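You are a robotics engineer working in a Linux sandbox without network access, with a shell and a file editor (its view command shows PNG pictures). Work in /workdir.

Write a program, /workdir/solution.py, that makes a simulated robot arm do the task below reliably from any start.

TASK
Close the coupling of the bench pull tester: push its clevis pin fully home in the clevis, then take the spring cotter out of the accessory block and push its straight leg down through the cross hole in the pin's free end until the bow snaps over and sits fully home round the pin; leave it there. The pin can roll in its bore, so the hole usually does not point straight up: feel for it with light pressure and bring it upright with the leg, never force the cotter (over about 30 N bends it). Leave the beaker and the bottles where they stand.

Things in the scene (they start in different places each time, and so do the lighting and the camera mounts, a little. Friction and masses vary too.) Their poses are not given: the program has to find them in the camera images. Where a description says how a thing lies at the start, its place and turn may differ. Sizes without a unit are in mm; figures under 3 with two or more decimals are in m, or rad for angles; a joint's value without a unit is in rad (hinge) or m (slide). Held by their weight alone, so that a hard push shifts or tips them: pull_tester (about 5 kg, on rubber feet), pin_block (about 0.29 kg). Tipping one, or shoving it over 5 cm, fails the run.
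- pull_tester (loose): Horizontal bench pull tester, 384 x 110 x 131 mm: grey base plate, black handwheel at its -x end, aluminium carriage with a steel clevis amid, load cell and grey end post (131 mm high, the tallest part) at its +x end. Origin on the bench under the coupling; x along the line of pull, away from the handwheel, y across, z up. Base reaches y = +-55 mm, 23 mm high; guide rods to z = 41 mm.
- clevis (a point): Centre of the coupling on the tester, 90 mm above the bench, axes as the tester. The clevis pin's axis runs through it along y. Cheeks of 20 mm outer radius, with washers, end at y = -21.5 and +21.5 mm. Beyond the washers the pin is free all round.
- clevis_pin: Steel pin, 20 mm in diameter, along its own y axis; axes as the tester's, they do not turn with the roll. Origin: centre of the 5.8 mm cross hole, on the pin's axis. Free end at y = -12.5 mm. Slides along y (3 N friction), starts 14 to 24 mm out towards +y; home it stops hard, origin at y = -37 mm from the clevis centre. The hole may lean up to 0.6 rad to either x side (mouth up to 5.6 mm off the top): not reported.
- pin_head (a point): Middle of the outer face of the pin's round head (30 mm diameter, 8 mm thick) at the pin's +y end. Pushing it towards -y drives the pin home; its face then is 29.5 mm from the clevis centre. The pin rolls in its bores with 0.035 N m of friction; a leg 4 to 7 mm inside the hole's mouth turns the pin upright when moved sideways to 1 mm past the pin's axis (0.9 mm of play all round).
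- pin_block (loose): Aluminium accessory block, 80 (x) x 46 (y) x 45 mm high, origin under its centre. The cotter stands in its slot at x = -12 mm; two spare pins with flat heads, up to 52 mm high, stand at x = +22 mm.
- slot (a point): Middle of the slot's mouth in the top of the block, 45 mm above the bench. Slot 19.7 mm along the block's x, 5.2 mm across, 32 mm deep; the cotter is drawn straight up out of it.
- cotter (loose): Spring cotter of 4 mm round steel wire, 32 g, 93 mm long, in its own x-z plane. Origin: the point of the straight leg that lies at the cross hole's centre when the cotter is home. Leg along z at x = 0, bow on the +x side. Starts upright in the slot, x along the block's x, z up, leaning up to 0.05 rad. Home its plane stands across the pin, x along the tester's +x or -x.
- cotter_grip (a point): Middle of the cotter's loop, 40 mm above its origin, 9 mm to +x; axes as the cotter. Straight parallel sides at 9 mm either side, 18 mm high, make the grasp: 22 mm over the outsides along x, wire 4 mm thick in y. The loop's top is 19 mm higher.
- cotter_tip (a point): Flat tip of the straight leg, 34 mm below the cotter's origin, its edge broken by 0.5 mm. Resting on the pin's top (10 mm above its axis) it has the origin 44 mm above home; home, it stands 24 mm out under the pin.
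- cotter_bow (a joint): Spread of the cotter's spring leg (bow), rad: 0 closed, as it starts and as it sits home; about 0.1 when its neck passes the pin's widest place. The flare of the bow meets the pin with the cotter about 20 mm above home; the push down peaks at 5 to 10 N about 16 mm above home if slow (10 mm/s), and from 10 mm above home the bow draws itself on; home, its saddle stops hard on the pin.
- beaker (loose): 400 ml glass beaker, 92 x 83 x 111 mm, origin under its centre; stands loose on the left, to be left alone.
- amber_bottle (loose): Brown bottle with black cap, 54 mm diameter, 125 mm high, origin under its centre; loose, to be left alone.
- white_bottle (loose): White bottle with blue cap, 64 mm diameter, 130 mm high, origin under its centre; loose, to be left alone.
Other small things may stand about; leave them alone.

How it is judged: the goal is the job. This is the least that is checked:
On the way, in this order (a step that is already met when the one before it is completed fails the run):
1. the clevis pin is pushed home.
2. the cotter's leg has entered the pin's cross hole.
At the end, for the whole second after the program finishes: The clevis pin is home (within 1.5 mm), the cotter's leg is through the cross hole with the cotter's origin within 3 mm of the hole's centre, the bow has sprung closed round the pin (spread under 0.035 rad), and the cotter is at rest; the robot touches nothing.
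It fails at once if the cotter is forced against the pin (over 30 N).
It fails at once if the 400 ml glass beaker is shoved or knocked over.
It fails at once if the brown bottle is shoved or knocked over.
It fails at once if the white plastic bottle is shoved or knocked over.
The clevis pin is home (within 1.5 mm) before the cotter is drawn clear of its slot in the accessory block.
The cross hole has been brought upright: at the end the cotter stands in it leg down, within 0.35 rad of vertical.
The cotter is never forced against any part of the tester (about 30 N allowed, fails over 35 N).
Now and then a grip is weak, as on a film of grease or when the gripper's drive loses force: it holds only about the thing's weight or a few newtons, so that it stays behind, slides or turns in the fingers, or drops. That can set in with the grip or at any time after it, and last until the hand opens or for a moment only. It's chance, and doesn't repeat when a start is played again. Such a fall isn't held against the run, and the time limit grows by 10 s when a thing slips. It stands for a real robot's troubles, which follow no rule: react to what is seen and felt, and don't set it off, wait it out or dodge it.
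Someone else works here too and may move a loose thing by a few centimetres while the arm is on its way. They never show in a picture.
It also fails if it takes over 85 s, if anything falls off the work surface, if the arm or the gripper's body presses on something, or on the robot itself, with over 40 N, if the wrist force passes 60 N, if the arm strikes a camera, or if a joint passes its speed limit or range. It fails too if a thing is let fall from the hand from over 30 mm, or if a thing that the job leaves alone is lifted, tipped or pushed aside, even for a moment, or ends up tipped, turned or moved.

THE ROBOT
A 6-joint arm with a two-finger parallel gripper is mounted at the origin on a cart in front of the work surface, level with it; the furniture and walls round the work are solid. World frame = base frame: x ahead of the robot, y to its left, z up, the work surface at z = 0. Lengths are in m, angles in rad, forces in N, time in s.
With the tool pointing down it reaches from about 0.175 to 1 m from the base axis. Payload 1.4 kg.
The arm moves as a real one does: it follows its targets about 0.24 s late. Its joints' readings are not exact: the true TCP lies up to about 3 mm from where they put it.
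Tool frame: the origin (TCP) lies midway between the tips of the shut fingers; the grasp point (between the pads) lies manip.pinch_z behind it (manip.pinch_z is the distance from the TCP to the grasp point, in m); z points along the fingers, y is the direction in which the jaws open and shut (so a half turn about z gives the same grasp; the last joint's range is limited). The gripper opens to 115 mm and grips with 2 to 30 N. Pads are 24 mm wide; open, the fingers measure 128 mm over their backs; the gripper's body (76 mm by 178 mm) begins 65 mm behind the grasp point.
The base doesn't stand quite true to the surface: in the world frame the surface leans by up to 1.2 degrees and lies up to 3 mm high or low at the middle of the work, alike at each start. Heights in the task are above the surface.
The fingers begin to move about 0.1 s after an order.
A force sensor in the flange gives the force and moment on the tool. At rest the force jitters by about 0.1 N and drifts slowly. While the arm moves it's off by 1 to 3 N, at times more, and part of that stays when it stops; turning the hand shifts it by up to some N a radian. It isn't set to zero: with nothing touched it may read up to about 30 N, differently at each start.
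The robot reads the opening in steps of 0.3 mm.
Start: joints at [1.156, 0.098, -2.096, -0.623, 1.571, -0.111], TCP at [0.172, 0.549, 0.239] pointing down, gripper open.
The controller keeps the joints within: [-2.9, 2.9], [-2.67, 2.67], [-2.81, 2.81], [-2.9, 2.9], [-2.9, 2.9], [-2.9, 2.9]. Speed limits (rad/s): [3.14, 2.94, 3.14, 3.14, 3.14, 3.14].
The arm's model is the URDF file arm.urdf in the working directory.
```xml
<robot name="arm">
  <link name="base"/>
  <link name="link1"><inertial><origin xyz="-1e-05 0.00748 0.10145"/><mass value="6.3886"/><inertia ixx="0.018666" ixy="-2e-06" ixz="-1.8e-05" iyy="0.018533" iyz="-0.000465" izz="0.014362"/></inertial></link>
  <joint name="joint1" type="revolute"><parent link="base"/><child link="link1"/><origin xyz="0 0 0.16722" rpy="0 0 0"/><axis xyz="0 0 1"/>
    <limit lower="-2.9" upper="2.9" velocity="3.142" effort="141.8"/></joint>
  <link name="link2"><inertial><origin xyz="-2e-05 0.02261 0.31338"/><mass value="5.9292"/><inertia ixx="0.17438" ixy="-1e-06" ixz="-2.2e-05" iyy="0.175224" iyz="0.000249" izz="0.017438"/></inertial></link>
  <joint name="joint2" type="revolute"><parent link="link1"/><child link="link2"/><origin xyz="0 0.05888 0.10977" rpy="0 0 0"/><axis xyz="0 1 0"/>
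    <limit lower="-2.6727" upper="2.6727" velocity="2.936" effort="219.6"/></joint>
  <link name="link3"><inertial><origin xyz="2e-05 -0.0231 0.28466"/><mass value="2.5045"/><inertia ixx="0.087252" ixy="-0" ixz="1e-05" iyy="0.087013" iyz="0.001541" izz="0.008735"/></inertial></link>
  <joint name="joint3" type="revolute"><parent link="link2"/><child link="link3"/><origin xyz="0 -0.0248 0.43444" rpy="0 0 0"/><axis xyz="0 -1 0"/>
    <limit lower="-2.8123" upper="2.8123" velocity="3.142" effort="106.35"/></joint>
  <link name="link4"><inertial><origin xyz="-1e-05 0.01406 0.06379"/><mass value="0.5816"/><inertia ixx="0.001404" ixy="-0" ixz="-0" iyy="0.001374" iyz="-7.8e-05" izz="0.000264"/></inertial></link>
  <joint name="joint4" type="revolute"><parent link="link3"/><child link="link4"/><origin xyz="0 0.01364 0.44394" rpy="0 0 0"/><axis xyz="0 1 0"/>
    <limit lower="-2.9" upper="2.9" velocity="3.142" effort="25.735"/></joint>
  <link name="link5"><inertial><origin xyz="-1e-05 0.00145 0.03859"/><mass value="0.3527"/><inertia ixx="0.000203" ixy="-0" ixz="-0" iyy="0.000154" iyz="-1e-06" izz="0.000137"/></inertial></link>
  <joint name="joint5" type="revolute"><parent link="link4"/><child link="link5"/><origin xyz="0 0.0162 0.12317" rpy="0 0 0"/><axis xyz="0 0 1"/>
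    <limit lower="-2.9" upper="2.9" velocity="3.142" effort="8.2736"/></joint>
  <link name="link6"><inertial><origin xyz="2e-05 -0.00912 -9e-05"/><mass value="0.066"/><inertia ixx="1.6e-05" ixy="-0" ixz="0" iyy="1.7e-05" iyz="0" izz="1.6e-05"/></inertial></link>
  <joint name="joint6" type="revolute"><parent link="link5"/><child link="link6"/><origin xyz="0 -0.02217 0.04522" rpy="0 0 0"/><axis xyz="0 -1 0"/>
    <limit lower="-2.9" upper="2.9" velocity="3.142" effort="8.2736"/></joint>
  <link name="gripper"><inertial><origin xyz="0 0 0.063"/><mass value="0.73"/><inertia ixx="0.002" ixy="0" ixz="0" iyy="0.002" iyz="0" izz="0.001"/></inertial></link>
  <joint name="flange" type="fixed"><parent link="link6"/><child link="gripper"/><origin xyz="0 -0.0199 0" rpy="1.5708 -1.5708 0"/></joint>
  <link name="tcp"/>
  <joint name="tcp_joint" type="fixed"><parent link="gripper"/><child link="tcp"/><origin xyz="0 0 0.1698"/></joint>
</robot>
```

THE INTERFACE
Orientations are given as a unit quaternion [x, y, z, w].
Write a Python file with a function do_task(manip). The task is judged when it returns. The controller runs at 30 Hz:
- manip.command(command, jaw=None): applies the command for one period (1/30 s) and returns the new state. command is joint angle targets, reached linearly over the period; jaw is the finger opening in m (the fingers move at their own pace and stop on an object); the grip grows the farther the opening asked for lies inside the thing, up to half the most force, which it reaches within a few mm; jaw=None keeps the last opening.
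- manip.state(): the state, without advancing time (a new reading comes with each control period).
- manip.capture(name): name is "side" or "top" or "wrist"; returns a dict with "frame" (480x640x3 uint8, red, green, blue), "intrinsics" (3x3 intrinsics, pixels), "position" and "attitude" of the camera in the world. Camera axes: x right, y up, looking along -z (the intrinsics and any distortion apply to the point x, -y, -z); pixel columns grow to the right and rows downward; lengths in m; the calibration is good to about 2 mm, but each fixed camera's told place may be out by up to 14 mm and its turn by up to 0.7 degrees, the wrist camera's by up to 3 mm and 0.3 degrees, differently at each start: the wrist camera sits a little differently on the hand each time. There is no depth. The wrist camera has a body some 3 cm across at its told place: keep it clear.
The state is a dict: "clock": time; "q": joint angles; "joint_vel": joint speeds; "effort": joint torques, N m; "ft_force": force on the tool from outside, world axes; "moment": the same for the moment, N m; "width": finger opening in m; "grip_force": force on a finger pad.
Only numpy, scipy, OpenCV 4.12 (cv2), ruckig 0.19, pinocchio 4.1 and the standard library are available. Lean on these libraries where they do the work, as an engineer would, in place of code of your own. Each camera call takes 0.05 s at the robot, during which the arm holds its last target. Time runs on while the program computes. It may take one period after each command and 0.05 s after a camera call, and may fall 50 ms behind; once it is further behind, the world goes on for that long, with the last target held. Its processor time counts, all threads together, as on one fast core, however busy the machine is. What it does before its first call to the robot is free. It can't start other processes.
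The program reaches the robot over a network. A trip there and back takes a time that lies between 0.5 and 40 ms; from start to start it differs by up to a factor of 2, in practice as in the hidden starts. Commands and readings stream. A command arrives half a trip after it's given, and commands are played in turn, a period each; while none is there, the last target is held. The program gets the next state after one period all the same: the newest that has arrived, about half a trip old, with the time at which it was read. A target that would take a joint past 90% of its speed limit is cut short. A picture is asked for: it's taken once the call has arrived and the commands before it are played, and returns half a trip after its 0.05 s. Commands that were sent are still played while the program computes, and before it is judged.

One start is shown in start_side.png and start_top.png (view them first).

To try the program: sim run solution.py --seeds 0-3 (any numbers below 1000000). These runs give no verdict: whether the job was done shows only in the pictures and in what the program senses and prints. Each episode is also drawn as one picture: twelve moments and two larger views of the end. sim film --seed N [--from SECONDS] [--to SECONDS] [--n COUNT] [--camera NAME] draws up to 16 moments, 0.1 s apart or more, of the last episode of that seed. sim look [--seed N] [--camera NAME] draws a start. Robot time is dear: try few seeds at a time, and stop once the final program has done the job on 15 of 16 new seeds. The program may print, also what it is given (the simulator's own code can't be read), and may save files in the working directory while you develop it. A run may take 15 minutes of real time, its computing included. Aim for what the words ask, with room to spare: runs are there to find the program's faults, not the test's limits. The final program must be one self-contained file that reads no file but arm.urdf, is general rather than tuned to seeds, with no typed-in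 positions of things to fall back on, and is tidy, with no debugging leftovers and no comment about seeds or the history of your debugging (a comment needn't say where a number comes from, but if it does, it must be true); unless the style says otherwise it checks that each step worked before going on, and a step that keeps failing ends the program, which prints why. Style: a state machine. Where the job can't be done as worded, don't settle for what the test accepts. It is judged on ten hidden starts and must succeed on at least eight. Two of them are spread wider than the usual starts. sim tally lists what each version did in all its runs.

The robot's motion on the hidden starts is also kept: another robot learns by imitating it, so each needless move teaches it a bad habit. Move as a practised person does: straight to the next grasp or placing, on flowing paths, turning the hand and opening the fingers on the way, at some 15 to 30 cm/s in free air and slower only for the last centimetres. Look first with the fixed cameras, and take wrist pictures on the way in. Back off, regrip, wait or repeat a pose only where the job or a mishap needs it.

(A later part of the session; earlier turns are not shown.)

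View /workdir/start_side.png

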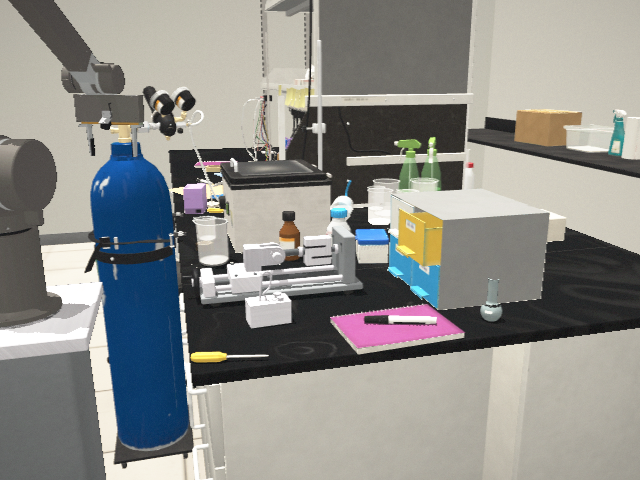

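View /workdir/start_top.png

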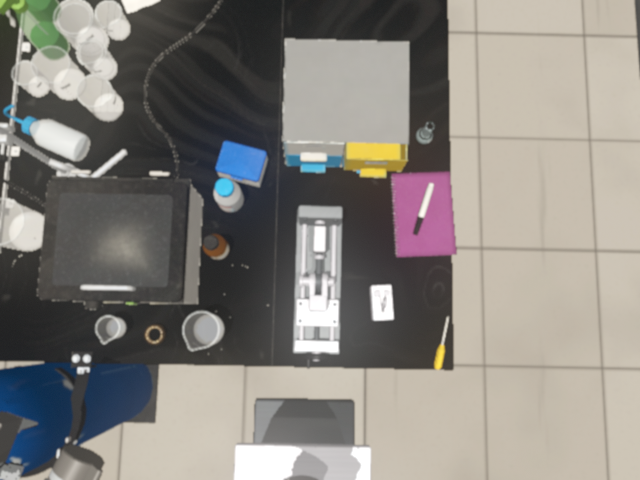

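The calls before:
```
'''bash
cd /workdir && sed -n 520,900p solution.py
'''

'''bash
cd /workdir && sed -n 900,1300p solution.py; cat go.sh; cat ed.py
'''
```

```text
            if np.any(np.abs(q) > self.model.upperPositionLimit - 0.08):
                return False
        return 1000 * self.data.oMi[4].translation[2] > 130

    def go(self, pose, speed):
        goal = self.coordinates(pose)
        share = np.maximum(np.abs(unit(goal[:3] - self.plan.current_position[:3])), 0.3)
        self.plan.target_position = goal
        self.plan.max_velocity = [*(speed * share), 1.5, 1.1, 1.1]
        self.done = False

    def halt(self, pose):
        self.plan.current_position = self.coordinates(pose)
        self.plan.current_velocity = self.plan.current_acceleration = [0.0] * 6
        self.go(pose, 10)

    def step(self):
        self.done = self.planner.update(self.plan, self.planned) == ruckig.Result.Finished
        self.planned.pass_to_input(self.plan)
        self.q = self.joints_for(self.commanded, self.q)
        self.state = self.manip.command(self.q, self.jaw / 1000)
        self.forces = self.forces[-9:] + [np.array(self.state["ft_force"])]
        self.stamp = time.process_time()

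    def breathe(self):
        if time.process_time() - self.stamp > PERIOD / 2:
            self.step()

    def run(self, within=0.0):
        while not self.done and self.remaining >= within:
            self.step()

    def move(self, pose, speed, within=0.0):
        self.go(pose, speed)
        self.run(within)

    def wait(self, seconds, until=lambda: False):
        for _ in range(round(seconds / PERIOD)):
            if until():
                return True
            self.step()
        return until()

    def catch_up(self, within):
        """Let the arm, which lags, come within a distance of its goal."""
        goal = np.array(self.plan.target_position[:3])
        while not self.done and norm(self.pose[:3, 3] - goal) > within:
            self.step()
        self.wait(0.5, lambda: norm(self.pose[:3, 3] - goal) <= within)

    def move_until(self, pose, speed, stop, linger=0.0):
        """Head for the pose, and stay for linger seconds, unless stop() says so. True if it did."""
        self.go(pose, speed)
        while not self.done and not stop():
            self.step()
        return self.wait(linger, stop)

    def trace(self, path, seconds):
        """Follow a curved path, path(0) to path(1), from rest to rest."""
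        for t in np.linspace(0, 1, max(2, round(seconds / PERIOD))):
            self.halt(path(t * t * (3 - 2 * t)))
            self.step()


# ---------------------------------------------------------------- the job

class Failure(Exception):
    pass


class Job:
    """The state machine. Each state is a method that returns the next state."""

    TRIES = 6

    def __init__(self, manip):
        self.manip, self.arm = manip, Arm(manip)
        self.pinch = 1000 * manip.pinch_z
        self.told_mount = self.mount = None      # the wrist camera in the tool
        self.tester = self.block = None          # poses in the world
        self.in_block = frame(IN_SLOT)           # the cotter, upright in the slot
        self.held = None                         # the cotter in the tool
        self.loose = None                        # the cotter in the world, when let go or fallen
        self.pick = self.lay = None              # how to take a fallen cotter; where to lay it first
        self.evidence = np.zeros(len(ROLLS))     # for each roll of the hole
        self.hole_y = 0.0
        self.zero = self.arm.force()
        self.trouble = None

    def run(self):
        state, visits = self.survey, Counter()
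        while state:
            visits[state] += 1
            if visits[state] > self.TRIES:
                raise Failure(f"{state.__name__} keeps failing: {self.trouble}")
            print(f"{self.arm.state['clock']:5.1f} s  {state.__name__}")
            state = state()

    def mishap(self, trouble, state):
        print(f"         {trouble}")
        self.trouble = trouble
        return state

    # ---- seeing

    def capture(self, name):
        shot = self.manip.capture(name)
        self.arm.stamp = time.process_time()
        return Picture(shot, self.arm.breathe)

    def look(self):
        """A wrist picture, with the camera's pose corrected and the fingers masked."""
        picture = self.capture("wrist")
        picture.tool, picture.width = picture.pose @ inv(self.told_mount), 1000 * self.manip.state()["width"]
        picture.pose = picture.tool @ self.mount
        picture.mask_fingers()
        return picture

    @staticmethod
    def locate(picture, shape, guess, enough, polarity, passing):
        """Fit a thing that stands on the bench, searching wider if it is not where it was.

        A picture taken in passing is blurred, so less is asked of it.
        """
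        def refine(pose):
            return picture.fit(shape, pose, 4, 0.015, polarity=polarity, pivot=(0, 0, 60))

        best, enough = refine(guess), enough * (0.8 if passing else 1)
        for span, swing in ((55, 0.05),) if passing else ((45, 0.05), (80, 0.4)):
            if best[1] >= enough:
                break
            poses = [turned(guess, angle * Z) for angle in spread(swing, 0.05)]
            found = picture.search(shape, poses, grid(spread(span, 2.5), spread(span, 2.5), 0), 2.0, polarity)
            best = max(best, refine(found), key=lambda result: result[1])
        return best[0] if best[1] >= 0.85 * enough else None

    def see_tester(self, picture, passing=False):
        pose = self.locate(picture, TESTER, self.tester, 0.58, 0, passing)
        if pose is not None:
            self.tester = pose
        return pose is not None

    def see_block(self, picture, passing=False):
        pose = self.locate(picture, BLOCK, self.block, 0.78, 1, passing)
        if pose is not None:
            self.block = pose
        return pose is not None

    def see_pin_out(self, picture):
        """How far the pin stands out from home."""
        moves = grid(0, np.arange(-2, PIN_TRAVEL + 2, 0.25), 0)
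        found = picture.behind((TESTER, self.tester)).search(PIN, [self.tester], moves, 1.0)
        return (inv(self.tester) @ found)[1, 3]

    def see_hole(self, picture, passing=False):
        """Gather evidence on the hole's roll, and from a sharp picture on its place along the pin."""
        scores = np.maximum(picture.hole_scores(self.tester), 0)
        if not passing:
            scores *= np.exp(-(SLIDES / 2.5) ** 2)
        self.evidence += (0.6 if passing else 1) * scores.max(1) ** 2
        best = scores[self.evidence.argmax()]
        if not passing:
            self.hole_y = 0.5 * SLIDES[best.argmax()] if best.max() > 0.6 else 0.0

    def slot_share(self, picture, in_block):
        """How well the picture shows the cotter standing in the block that way, leaning to its bow."""
        view, upright = picture.behind((BLOCK, self.block)), self.block @ in_block
        poses = [turned(upright, lean * Y, TIP) for lean in np.arange(-0.04, 0.17, 0.02)]
        found = view.search(COTTER, poses, grid(spread(1.5, 0.75), spread(1.5, 0.75), 0), 1.0)
        return view.fit(COTTER, found, (1, 1, 0.3), 0.02, (3, 2, 2))[1]

    def see_cotter_in_hand(self, picture, *solids):
        """Measure how the cotter sits between the fingers, if it shows there."""
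        view, expected = picture.behind(*solids), picture.tool @ self.held

        def refine(pose):
            for _ in range(2):
                pose = view.fit(COTTER, pose, (1, 3, 4), (0.04, 0.02, 0.05), (4, 3, 2), pivot=GRIP)[0]
            return view.fit(COTTER, pose, (1, 2, 1.5), (0.03, 0.02, 0.05), (3, 2, 2), pivot=GRIP)

        pose, share = refine(expected)
        for enough, swings, across, along in ((0.8, spread(0.08, 0.02), 3, 7), (0.62, spread(0.15, 0.03), 4, 22),
                                              (0.5, spread(0.7, 0.04), 10, 30)):
            if share >= enough or not self.holding():
                break
            poses = [turned(expected, angle * X, GRIP) for angle in swings]
            found = view.search(COTTER, poses, grid(0, spread(across, 1), spread(along, 1)), 1.3)
            pose, share = max((pose, share), refine(found), key=lambda result: result[1])
        if share >= 0.5:
            self.held = inv(picture.tool) @ pose

    def see_cotter_on_pin(self, picture, guess):
        """The pose of the cotter with its leg in the cross hole, or None."""
        view = picture.behind((TESTER, self.tester), (PIN, self.tester))

        def refine(pose):
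            return view.fit(COTTER, pose, (0.5, 0.4, 3), (0.03, 0.05, 0.1), (4, 3, 2, 2))

        lean, height = self.stance(guess)
        spin = 0.0 if guess[:3, 0] @ self.tester[:3, 0] > 0 else np.pi
        pose, share = refine(self.on_pin(lean, spin) @ frame(height * Z))
        for leans, spins in ((lean + spread(0.27, 0.03), spread(0.15, 0.15)), (spread(0.7, 0.05), spread(1.2, 0.3))):
            if share >= 0.62:
                break
            poses = [self.on_pin(a, spin + b) @ frame(10 * Z) for a in leans for b in spins]
            found = view.search(COTTER, poses, grid(spread(1, 1), 0, np.arange(-11, 26)), 1.3)
            pose, share = max((pose, share), refine(found), key=lambda result: result[1])
        return pose if share >= 0.52 else None

    # ---- feeling and reckoning

    def holding(self):
        return 16 < self.arm.width < 27

    def weak(self):
        return self.arm.state["grip_force"] < FIRM_GRIP

    def slide(self):
        """How far the cotter has slid out of the fingers from a proper grip."""
        return apply(self.held, GRIP)[2] + self.pinch

    def poor_grip(self):
        return self.weak() or self.slide() > 9 or abs(self.held[0, 2]) > 0.15

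    def load(self):
        """The force on the tool since the last zeroing, in the tester's axes."""
        return self.tester[:3, :3].T @ (self.arm.force() - self.zero)

    def tip(self):
        """The held cotter's tip from the hole's centre, in the tester's axes."""
        return apply(inv(self.tester) @ self.arm.pose @ self.held, TIP) - HOLE

    def mouth_x(self):
        """The best estimate of how far the hole's mouth lies off the pin's top."""
        return PIN_RADIUS * np.sin(ROLLS[self.evidence.argmax()]) if self.evidence.max() > 0.05 else 0.0

    def places_to_feel(self):
        """Where the mouth may be, the likeliest first, then all round the pin's top."""
        first = self.mouth_x()
        others = [x for x in first + spread(12, 1.8) if abs(x) < 6.3 and abs(x - first) > 1]
        others.sort(key=lambda x: abs(x - first) / 30 - np.interp(x, PIN_RADIUS * np.sin(ROLLS), self.evidence))
        beside = [(first, self.hole_y + 1.3), (first, self.hole_y - 1.3)]
        across = [(x, self.hole_y) for x in others]
        return [(first, self.hole_y)] + (beside + across if self.evidence.max() > 1 else across + beside)

    def stance(self, cotter):
        """The lean about the pin's axis and the height above home of a cotter in the hole."""
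        local = inv(self.tester @ frame(HOLE)) @ cotter
        return np.arctan2(local[0, 2], local[2, 2]), local[:3, 3] @ local[:3, 2]

    # ---- poses

    @staticmethod
    def over(thing, point):
        """The tool at a point of a thing, jaws along its x, the camera on its +y side."""
        return thing @ frame(point, turn(np.pi / 2 * Z) @ DOWN)

    def on_pin(self, lean, spin):
        return self.tester @ frame(HOLE, turn(lean * Y) @ turn(spin * Z))

    def grasp_pose(self, cotter, above=0.0):
        pose = self.over(cotter, GRIP + (above - self.pinch) * Z)
        return pose if pose[:3, 0] @ self.tester[:3, 1] > 0 else turned(pose, np.pi * Z)

    def tip_at(self, x, y, z, lean=0.0):
        """The tool's pose that stands the held cotter across the pin with its tip at x, y, z."""
        cotter = self.on_pin(lean, 0.0 if self.held[1, 0] > 0 else np.pi) @ frame(-TIP)
        return frame(self.tester[:3, :3] @ (x, y, z)) @ cotter @ inv(self.held)

    def along_hole(self, height, lean=0.0):
        """The tool's pose that holds the cotter in the hole at a height above home."""
        depth = height + TIP[2]
        return self.tip_at(depth * np.sin(lean), self.hole_y, depth * np.cos(lean), lean)

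    # ---- small actions

    def back_up(self, distance):
        self.arm.halt(self.arm.pose)
        self.arm.move(self.arm.commanded @ frame(-distance * Z), 150, within=10)

    def come_down(self, pose, speed, within):
        """Lower the empty fingers to a pose; back up and return False if they meet something."""
        self.zero = self.arm.force(4)
        self.arm.move_until(pose, speed, lambda: self.load()[2] > 8 or self.arm.remaining < within)
        if self.load()[2] > 8:
            self.back_up(50)
            return False
        return True

    def open_fingers(self, width):
        self.arm.jaw = width
        self.arm.wait(0.8, lambda: self.arm.width > 0.6 * width + 9)

    def close_fingers(self, cotter):
        """Grip the cotter, which stands at the pose given. True if the grip is sound."""
        arm = self.arm
        arm.jaw = JAW_GRIP
        arm.wait(0.9, lambda: (self.holding() and not self.weak()) or arm.width < 15)
        arm.wait(0.07)
        self.held = inv(arm.pose) @ cotter
        self.held[1, 3] -= apply(self.held, GRIP)[1]     # the jaws centre the loop
        return self.holding() and not self.weak()

    # ---- states: the pin

    def survey(self):
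        """Find the tester and the block from above, and the wrist camera's place from the pads."""
        arm, top = self.arm, self.capture("top")
        if self.mount is None:
            wrist, tool = self.capture("wrist"), arm.pose
            self.told_mount = inv(tool) @ wrist.pose
            seen, share = wrist.fit(pad_shape(arm.width), tool, 3, 0.004, (14, 9, 5, 3, 2), polarity=-1)
            if share < 0.6:
                return self.mishap("the finger pads do not show in the wrist picture", self.survey)
            self.mount = inv(seen) @ wrist.pose
        self.tester, score = top.find_from_above(TESTER_PLAN, spread(1.0, 0.05))
        if score < 0.55:
            return self.mishap("the tester does not show in the top picture", self.survey)
        arm.go(self.over(self.tester, (0, 60, 220)), 300)
        self.block, score = top.find_from_above(BLOCK_PLAN, spread(1.5, 0.1))
        if score < 0.6:
            return self.mishap("the block does not show in the top picture", self.survey)
        return self.reach_pin

    def reach_pin(self):
        """Bring the shut fingers down beside the pin's head."""
        arm, beside = self.arm, HEAD_HOME + PIN_TRAVEL + FINGER_HALF_WIDTH + 5
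        arm.jaw = 0.0
        if arm.commanded[2, 3] > 200:
            arm.move(self.over(self.tester, (0, 60, 220)), 300, within=70)
        arm.move(self.over(self.tester, (0, beside, 150)), 220, within=45)
        if not self.see_tester(self.look(), passing=True):
            arm.catch_up(3)
            if not self.see_tester(self.look()):
                return self.mishap("the tester does not show in the wrist picture", self.reach_pin)
        arm.move(self.over(self.tester, (0, beside, 135)), 180, within=30)
        for _ in range(self.TRIES):
            arm.move(self.over(self.tester, (0, beside, 114)), 110, within=14)
            before = self.tester
            if self.see_tester(self.look()) and norm(self.tester[:3, 3] - before[:3, 3]) < 8:
                break
        if not self.come_down(self.over(self.tester, (0, beside, 84)), 100, within=4):
            return self.mishap("the fingers came down on something", self.reach_pin)
        return self.push_pin

    def push_pin(self):
        """Slide the pin in with the side of the fingers until it stops hard."""
        arm, home = self.arm, HEAD_HOME + FINGER_HALF_WIDTH
        self.zero = arm.force(4)
        stopped = arm.move_until(self.over(self.tester, (0, home + 0.5, 84)), 35, lambda: self.load()[1] > 12)
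        if not stopped:
            limit = np.clip(self.load()[1] + 4, PIN_FORCE, 12)
            stopped = arm.move_until(self.over(self.tester, (0, home - 6, 84)), 7,
                                     lambda: self.load()[1] > limit, linger=0.3)
        reached = apply(inv(self.tester), arm.pose[:3, 3])[1]
        arm.halt(arm.pose)
        arm.move(self.over(self.tester, (0, reached + 9, 94)), 100, within=7)
        arm.move(self.over(self.tester, (0, reached + 5, 150)), 200, within=25)
        if not stopped or abs(reached - home) > 3:
            return self.mishap("the pin did not stop where it is home", self.reach_pin)
        return self.check_pin

    def check_pin(self):
        """On the way across the tester, see that the pin is home and how its hole leans."""
        arm = self.arm
        arm.jaw = JAW_OPEN
        arm.move(self.over(self.tester, (0, -70, 155)), 180, within=35)
        picture = self.look()
        arm.go(self.grasp_pose(self.block @ self.in_block, 75), 220)
        if self.see_tester(picture, passing=True):
            if self.see_pin_out(picture) > 2:
                return self.mishap("the pin is not home", self.reach_pin)
            self.see_hole(picture, passing=True)
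        return self.reach_cotter

    # ---- states: taking the cotter

    def reach_cotter(self):
        """Bring the open fingers over the cotter's loop and see at which end of the block it stands."""
        arm = self.arm
        arm.jaw = JAW_OPEN
```

```text
        arm.jaw = JAW_OPEN
        arm.move(self.grasp_pose(self.block @ self.in_block, 75), 220, within=32)
        self.see_block(self.look(), passing=True)
        arm.move(self.grasp_pose(self.block @ self.in_block, 35), 100, within=13)
        for _ in range(self.TRIES):
            before, picture = self.block, self.look()
            if not self.see_block(picture):
                return self.mishap("the block does not show in the wrist picture", self.reach_cotter)
            if norm(self.block[:3, 3] - before[:3, 3]) < 10:
                break
            arm.move(self.grasp_pose(self.block @ self.in_block, 35), 150)
        share, other_end = self.slot_share(picture, self.in_block), frame(0, turn(np.pi * Z)) @ self.in_block
        if share < 0.6 and self.slot_share(picture, other_end) > share + 0.15:
            self.in_block = other_end
            arm.move(self.grasp_pose(self.block @ self.in_block, 35), 100, within=3)
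        return self.grip_cotter

    def grip_cotter(self):
        cotter = self.block @ self.in_block
        if not self.come_down(self.grasp_pose(cotter), 80, within=1):
            return self.mishap("the fingers came down on something", self.reach_cotter)
        self.arm.catch_up(8)
        if self.close_fingers(cotter):
            return self.draw_cotter
        if self.holding():
            self.open_fingers(JAW_LOOSE)
            return self.mishap("the grip is weak", self.grip_cotter)
        self.open_fingers(JAW_OPEN)
        self.back_up(60)
        return self.mishap("the fingers missed the cotter", self.find_cotter)

    def draw_cotter(self):
        """Draw the cotter straight up, seeing that it comes along while its leg is still in the slot."""
        arm, start = self.arm, self.arm.commanded
        clear = start @ frame(-(SLOT_DEPTH + 45) * Z)
        arm.move_until(clear, 70, lambda: self.weak() or arm.remaining < 50)
        if not self.weak():
            self.see_cotter_in_hand(self.look(), (BLOCK, self.block))
        if self.holding() and not self.weak() and self.slide() < 4:
            arm.move(clear, 150, within=30)
            return self.carry_cotter
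        self.zero = arm.force()
        arm.halt(arm.pose)
        if arm.move_until(start, 30, lambda: self.load()[2] > 3):
            arm.halt(arm.pose)
        self.open_fingers(JAW_LOOSE if self.holding() else JAW_OPEN)
        return self.mishap("the cotter slips in the fingers", self.grip_cotter)

    def carry_cotter(self):
        """Carry the cotter to just above the hole's mouth, measuring both on the way in."""
        arm = self.arm
        arm.move_until(self.tip_at(self.mouth_x(), -8, 42), 220, lambda: arm.remaining < 28 or not self.holding())
        for passing, height, speed, within in ((True, 16, 110, 6.5), (False, 12, 20, 4)):
            picture, before = self.look(), self.tester
            self.see_cotter_in_hand(picture)
            if not self.holding():
                return self.mishap("the cotter fell", self.find_cotter)
            if self.see_tester(picture, passing):
                self.see_hole(picture, passing)
            elif not passing:
                return self.mishap("the tester does not show in the wrist picture", self.carry_cotter)
            if norm(self.tester[:3, 3] - before[:3, 3]) > 8:
                return self.mishap("the tester was moved", self.carry_cotter)
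            arm.move(self.tip_at(self.mouth_x(), self.hole_y, height), speed, within=0.5)
            arm.catch_up(within)
        return self.feel_for_hole

    # ---- states: fitting the cotter

    def feel_for_hole(self):
        """Lower the tip lightly; where it meets the pin instead of the hole, try the next place."""
        arm = self.arm
        for attempt, (x, y) in enumerate(self.places_to_feel()):
            if attempt:
                arm.move(self.tip_at(x, y, 12), 30)
                arm.catch_up(0.8)
            self.zero = arm.force(3)
            arm.move_until(self.tip_at(x, y, 3.5), 10,
                           lambda: self.load()[2] > TOUCH_FORCE or self.tip()[2] < 5.8, linger=0.4)
            if not self.holding():
                return self.mishap("the cotter fell", self.find_cotter)
            if self.tip()[2] < np.sqrt(PIN_RADIUS ** 2 - max(abs(x) - 1.75, 0) ** 2) - 2:
                return self.right_pin
            arm.halt(arm.pose)
            arm.move(self.tip_at(x, y, 12), 30, within=0.5)
        return self.start_over("the tip did not find the hole")

    def start_over(self, trouble):
        self.back_up(25)
        self.evidence *= 0.1
        return self.mishap(trouble, self.carry_cotter)

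    def right_pin(self):
        """Roll the hole upright by moving the leg sideways to just past the pin's axis."""
        arm, (x, y, _) = self.arm, self.tip()
        side = np.sign(x)
        if abs(x) > 0.9 and not self.poor_grip():
            arm.move_until(self.tip_at(-2.5 * side, self.hole_y, 3.5), 10,
                           lambda: side * self.tip()[0] < -0.1 or self.weak() or norm(self.load()) > 12, linger=0.4)
        if self.poor_grip():
            return self.mishap("the grip is too poor to roll the pin", self.follow_hole)
        blocked = arm.move_until(self.along_hole(FLARE_HEIGHT - 2), 20,
                                 lambda: self.load()[2] > 8 or arm.remaining < 2) and self.load()[2] > 8
        if blocked and self.tip()[2] > -5:
            return self.start_over("the leg did not go down the hole")
        return self.seat_cotter

    def follow_hole(self):
        """With a poor grip, lean the leg as the hole leans and let it run in without force."""
        arm, (x, y, z) = self.arm, self.tip()
        lean = np.sign(x) * np.arcsin(min(abs(x) + 0.5, abs(self.mouth_x()), 5.0) / PIN_RADIUS)
        inside = np.array([6 * np.sin(lean), y, 6 * np.cos(lean)])
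        arm.trace(lambda s: self.tip_at(*((1 - s) * np.array([x, y, z]) + s * inside), s * lean), 0.1 + 2 * abs(lean))
        self.zero = arm.force()
        arm.move_until(self.along_hole(FLARE_HEIGHT + 1, lean), 25, lambda: norm(self.load()) > 8, linger=0.2)
        arm.halt(arm.pose)
        self.loose = self.see_cotter_on_pin(self.look(), arm.pose @ self.held)
        return self.start_over("the leg did not go down the hole") if self.loose is None else self.regrip_on_pin

    def regrip_on_pin(self):
        """Loosen the fingers round the cotter, which stands in the hole, and take it afresh."""
        arm = self.arm
        self.open_fingers(max(arm.jaw, JAW_LOOSE))
        arm.wait(0.15)
        cotter = self.see_cotter_on_pin(self.look(), self.loose)
        if cotter is None:
            return self.mishap("the cotter is not on the pin", self.find_cotter)
        self.loose = cotter
        if self.is_home(cotter):
            return self.let_go
        if norm(self.grasp_pose(cotter)[:3, 3] - arm.pose[:3, 3]) > 35:
            arm.move(self.grasp_pose(cotter, 35), 120, within=5)
        arm.go(self.grasp_pose(cotter), 60)
        arm.catch_up(1.5)
        if not self.close_fingers(cotter):
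            return self.mishap("the grip is weak", self.regrip_on_pin)
        lean, height = self.stance(cotter)
        self.zero = arm.force()
        arm.move(self.along_hole(height, lean), 20)
        if abs(lean) > 0.05:
            bow_side = np.sign(cotter[:3, 0] @ self.tester[:3, 0])
            past = -0.07 * bow_side if lean * bow_side > 0 else 0.0     # let go, it leans to its bow
            arm.trace(lambda s: self.along_hole(height, (1 - s) * lean + s * past), 2 * abs(lean - past))
        self.zero = arm.force()
        return self.seat_cotter

    def is_home(self, cotter):
        """Whether the bow is over the pin; let go, it either rests on its flare or draws itself home."""
        lean, height = self.stance(cotter)
        return height < (4 if self.holding() else 8) and abs(lean) < 0.33

    def seat_cotter(self):
        """Push the bow over the pin until the saddle stops on it."""
        arm = self.arm

        def stopped():
            force, near_home = self.load(), self.tip()[2] - TIP[2] < 3
            return force[2] > (4 if near_home else SEAT_FORCE) or norm(force) > SEAT_FORCE + 3 or self.weak()

        arm.move_until(self.along_hole(-6), 12, lambda: stopped() or arm.remaining < 4)
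        arm.move_until(self.along_hole(-6), 7, stopped, linger=0.2)
        arm.halt(arm.pose)
        felt_home = self.load()[2] > 3 and not self.weak() and abs(self.tip()[2] - TIP[2]) < 3
        self.loose = self.see_cotter_on_pin(self.look(), arm.pose @ self.held)
        if self.loose is None:
            if not felt_home:
                return self.start_over("the leg is not in the hole")
            self.loose = arm.pose @ self.held
        return self.let_go if self.is_home(self.loose) else self.mishap("the cotter is not home", self.regrip_on_pin)

    def let_go(self):
        """Open, withdraw upwards and see that the cotter stays home."""
        arm = self.arm
        self.open_fingers(45.0)
        height = apply(inv(self.loose), arm.commanded[:3, 3])[2]
        arm.move(arm.commanded @ frame(-max(0, 80 - height) * Z), 150)
        picture = self.look()
        self.see_tester(picture)
        seen = self.see_cotter_on_pin(picture, self.loose)
        if seen is not None and self.is_home(seen):
            return None
        return self.mishap("the cotter did not stay home", self.regrip_on_pin)

    # ---- states: a fallen cotter

    def find_cotter(self):
        """Look for the cotter on the pin, on the bench and in the slot."""
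        arm = self.arm
        hole, block = apply(self.tester, HOLE), apply(inv(self.tester), self.block[:3, 3])
        x, y, _ = apply(inv(self.tester), arm.pose[:3, 3])
        arm.jaw = JAW_WIDE
        if norm((arm.pose[:3, 3] - hole)[:2]) < 45:
            arm.move(self.over(self.tester, HOLE + 100 * Z), 150)
            arm.catch_up(3)
            self.loose = self.see_cotter_on_pin(self.look(), self.on_pin(0, 0) @ frame(FLARE_HEIGHT * Z))
            if self.loose is not None:
                arm.jaw = JAW_OPEN
                return self.regrip_on_pin
        for x, y in ((x, min(y, -90)), (block[0], block[1]), (x, 120)):
            arm.move(self.over(self.tester, (x, y - 50, 190)), 220)
            arm.catch_up(3)
            picture = self.look()
            self.loose = picture.find_lying_cotter(self.tester @ frame((x, y, 0)))
            if self.loose is not None:
                self.see_block(picture, passing=True)
                self.plan_pick(picture)
                return self.pick_from_bench
            if self.see_block(picture, passing=True) and self.slot_share(picture, self.in_block) > 0.55:
                return self.reach_cotter
        raise Failure("the cotter fell, and it is not on the pin, in the slot or flat on the bench")

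    def clear(self, tool, spare=0.0):
        """Whether the fingers, the gripper's body and the camera keep off the tester and the block."""
        half = JAW_BENCH / 2 + 9
        points = np.vstack([grid((-14, 0, 14), (-half, 0, half), (0, -15, -30)),
                            grid((-14, 0, 14), spread(half + 16, 10), (-45, -60)),
                            grid(spread(42, 14), spread(93, 15.5), (-72, -100, -130)),
                            self.mount[:3, 3] + grid((-22, 22), (-22, 22), (-22, 22))])
        for shape, pose in ((TESTER, self.tester), (PIN, self.tester), (BLOCK, self.block)):
            local = apply(inv(pose) @ tool, points)
            local[:, 1] -= np.clip(local[:, 1], -spare, spare)
            if shape.hides(local, local + 1e3 * Z).any():
                return False
        return True

    def slanted_grasp(self, cotter, slant, camera_side):
        """A grasp of the lying cotter's loop with a corner of the pads, the tool slanting towards the tip."""
        leg = -cotter[:3, 2]
        up = cotter[:3, 1] * np.sign(cotter[2, 1])
        along, across = np.sin(slant) * leg - np.cos(slant) * up, np.cos(slant) * leg + np.sin(slant) * up
        corner = apply(cotter, GRIP - (10 if slant else 3) * Z) - 2 * up
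        axes = np.column_stack([camera_side * across, np.cross(along, camera_side * across), along])
        return frame(corner + np.sign(slant) * FINGER_HALF_WIDTH * across, axes)

    def way_to_take(self, cotter, slants, spare=0.0):
        """The first (slant, camera side) that gives a free and reachable grasp of the lying cotter, or None."""
        for way in itertools.product(slants, (1, -1)):
            self.arm.breathe()
            grasp = self.slanted_grasp(cotter, *way)
            if self.clear(grasp, spare) and self.arm.can_reach(grasp):
                return way
        return None

    def plan_pick(self, picture):
        """Choose the grasp of the lying cotter and, with no room to slant towards its tip, a better place for it."""
        self.pick, self.lay = self.way_to_take(self.loose, (SLANT,)), None
        if self.pick is not None:
            return
        self.pick = self.way_to_take(self.loose, (0.0, -0.4, -SLANT))
        if self.pick is None:
            raise Failure("the fallen cotter lies where the gripper cannot get at it")
        middle = apply(self.loose, MIDDLE)
        outward = self.tester[:3, 1] * np.sign(apply(inv(self.tester), middle)[1])
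        for angle, shift in itertools.product(sorted(spread(np.pi, np.pi / 4), key=abs), (0, 30, 60, 90)):
            rotation = turn(angle * self.tester[:3, 2])
            place = frame(middle + shift * outward - rotation @ middle, rotation) @ self.loose
            carried = self.slanted_grasp(place, *self.pick)
            if (self.way_to_take(place, (SLANT,), spare=12) and picture.bare_bench(place, self.loose)
                    and self.clear(carried) and self.arm.can_reach(carried)):
                self.lay = place
                return
        raise Failure("there is no free place to lay the fallen cotter")

    def touch_bench(self, pose):
        """Lower the tool from above to about a pose in which it touches the bench."""
        arm = self.arm
        arm.move(frame(3 * Z) @ pose, 120)
        arm.catch_up(1.5)
        self.zero = arm.force(3)
        arm.move_until(frame(-7 * Z) @ pose, 5, lambda: self.load()[2] > TOUCH_FORCE, linger=0.3)
        arm.halt(arm.pose)

    def pick_from_bench(self):
        """Take the lying cotter by its loop."""
        arm, grasp = self.arm, self.slanted_grasp(self.loose, *self.pick)
        arm.jaw = JAW_BENCH
        if norm(arm.pose[:3, 3] - grasp[:3, 3]) > 70:
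            arm.move(frame(150 * Z) @ grasp, 220)
        arm.move(frame(30 * Z) @ grasp, 180)
        arm.catch_up(2)
        seen, share = self.look().behind().fit(COTTER, self.loose, (3, 1.5, 3), (0.02, 0.05, 0.02),
                                               (12, 8, 5, 3, 2), polarity=1, pivot=MIDDLE)
        if share < 0.5:
            arm.move(frame(150 * Z) @ grasp, 200, within=20)
            return self.mishap("the cotter does not lie where it was seen", self.find_cotter)
        self.loose, grasp = seen, self.slanted_grasp(seen, *self.pick)
        self.touch_bench(grasp)
        arm.halt(frame(-0.7 * Z) @ arm.commanded)        # stay on the bench while the fingers shut
        self.close_fingers(arm.pose @ inv(grasp) @ seen)
        if arm.move_until(frame(150 * Z) @ grasp, 150, lambda: self.weak() or arm.remaining < 20) and self.weak():
            arm.halt(arm.pose)
            arm.move(frame(5 * Z) @ grasp if self.holding() else arm.pose, 80)
            self.open_fingers(JAW_BENCH)
            return self.mishap("the fingers did not lift the cotter", self.pick_from_bench)
        return self.stand_in_slot if self.lay is None else self.lay_down

    def lay_down(self):
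        """Lay the cotter where there is room to take it at a slant."""
        arm, place = self.arm, self.lay @ inv(self.held)
        arm.move(frame(150 * Z) @ place, 200)
        if not self.holding():
            return self.mishap("the cotter fell", self.find_cotter)
        self.touch_bench(place)
        self.open_fingers(JAW_BENCH)
        arm.move(frame(150 * Z) @ place, 220, within=40)
        self.loose, self.pick, self.lay = self.lay, self.way_to_take(self.lay, (SLANT,)), None
        return self.find_cotter if self.pick is None else self.pick_from_bench

    def stand_in_slot(self):
        """Stand the cotter in the slot again, with the hand on the side away from the tester."""
        arm = self.arm
        ways = [self.in_block, turned(self.in_block, np.pi * Z, MIDDLE)]
        self.in_block = max(ways, key=lambda way: (self.block @ way @ inv(self.held))[:3, 2] @ self.tester[:3, 1])

        def above(height, x=0.0, y=0.0):
            return self.block @ self.in_block @ frame((x, y, SLOT_DEPTH + height)) @ inv(self.held)

        def tip_height():
            return apply(inv(self.block @ self.in_block) @ arm.pose @ self.held, TIP)[2] - TIP[2] - SLOT_DEPTH

        arm.move(above(80), 200, within=15)
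        arm.move(above(15), 120)
        arm.catch_up(1.5)
        picture = self.look()
        self.see_cotter_in_hand(picture)
        if not self.holding():
            return self.mishap("the cotter fell", self.find_cotter)
        seen, share = picture.fit(BLOCK, self.block, 3, 0.008, (10, 7, 4, 3, 2), pivot=(0, 0, 45))
        if share > 0.5:
            self.block = seen
        for x, y in ((0, 0), (0, 1.6), (0, -1.6), (-1.3, 0), (1.3, 0), (0, 3.2), (0, -3.2)):
            arm.move(above(3, x, y), 40)
            arm.catch_up(1)
            self.zero = arm.force(3)
            arm.move_until(above(-25, x, y), 15, lambda: self.load()[2] > TOUCH_FORCE, linger=0.2)
            arm.halt(arm.pose)
            if tip_height() < -18 or not self.holding():
                break
        else:
            return self.mishap("the leg did not find the slot", self.stand_in_slot)
        self.open_fingers(JAW_OPEN)
        arm.move(frame(70 * Z) @ arm.commanded @ frame(-30 * Z), 150, within=20)
        arm.move(self.grasp_pose(self.block @ self.in_block, 100), 200)
        return self.reach_cotter


def do_task(manip):
    try:
        Job(manip).run()
        print("The coupling is closed.")
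    except Failure as failure:
        print(f"Stopped: {failure}.")
(cat solution.py; echo "FAULT=${2:-dict()}"; cat rec.py) > dev.py; sim run dev.py --seeds $1 > last.log; cat last.log >> all.log
grep -vE "first|locate|drawn| hole [-0]|pin out|pads|slot \[|s  (survey|reach_pin|push_pin|check_pin|reach_cotter|carry_cotter|feel_for|right_pin|seat_cotter|let_go|grip_cotter|draw_cotter)|printed|right2| push " last.log | sed 's/(forces smoothed.*limit)//'
import re
def edit(pairs,f='solution.py'):
    s=open(f).read()
    for a,b in pairs:
        assert s.count(a)==1,(s.count(a),a); s=s.replace(a,b)
    open(f,'w').write(s)
def method(name,new,f='solution.py'):
    s=open(f).read(); i=s.index('    def %s('%name); m=re.search(r'\n\n(    def |    @|    # ----|\n)',s[i:]); j=i+m.start()
    s=s[:i]+new.strip('\n')+s[j:] if new else s[:i]+s[j+2:]
    open(f,'w').write(s)
```

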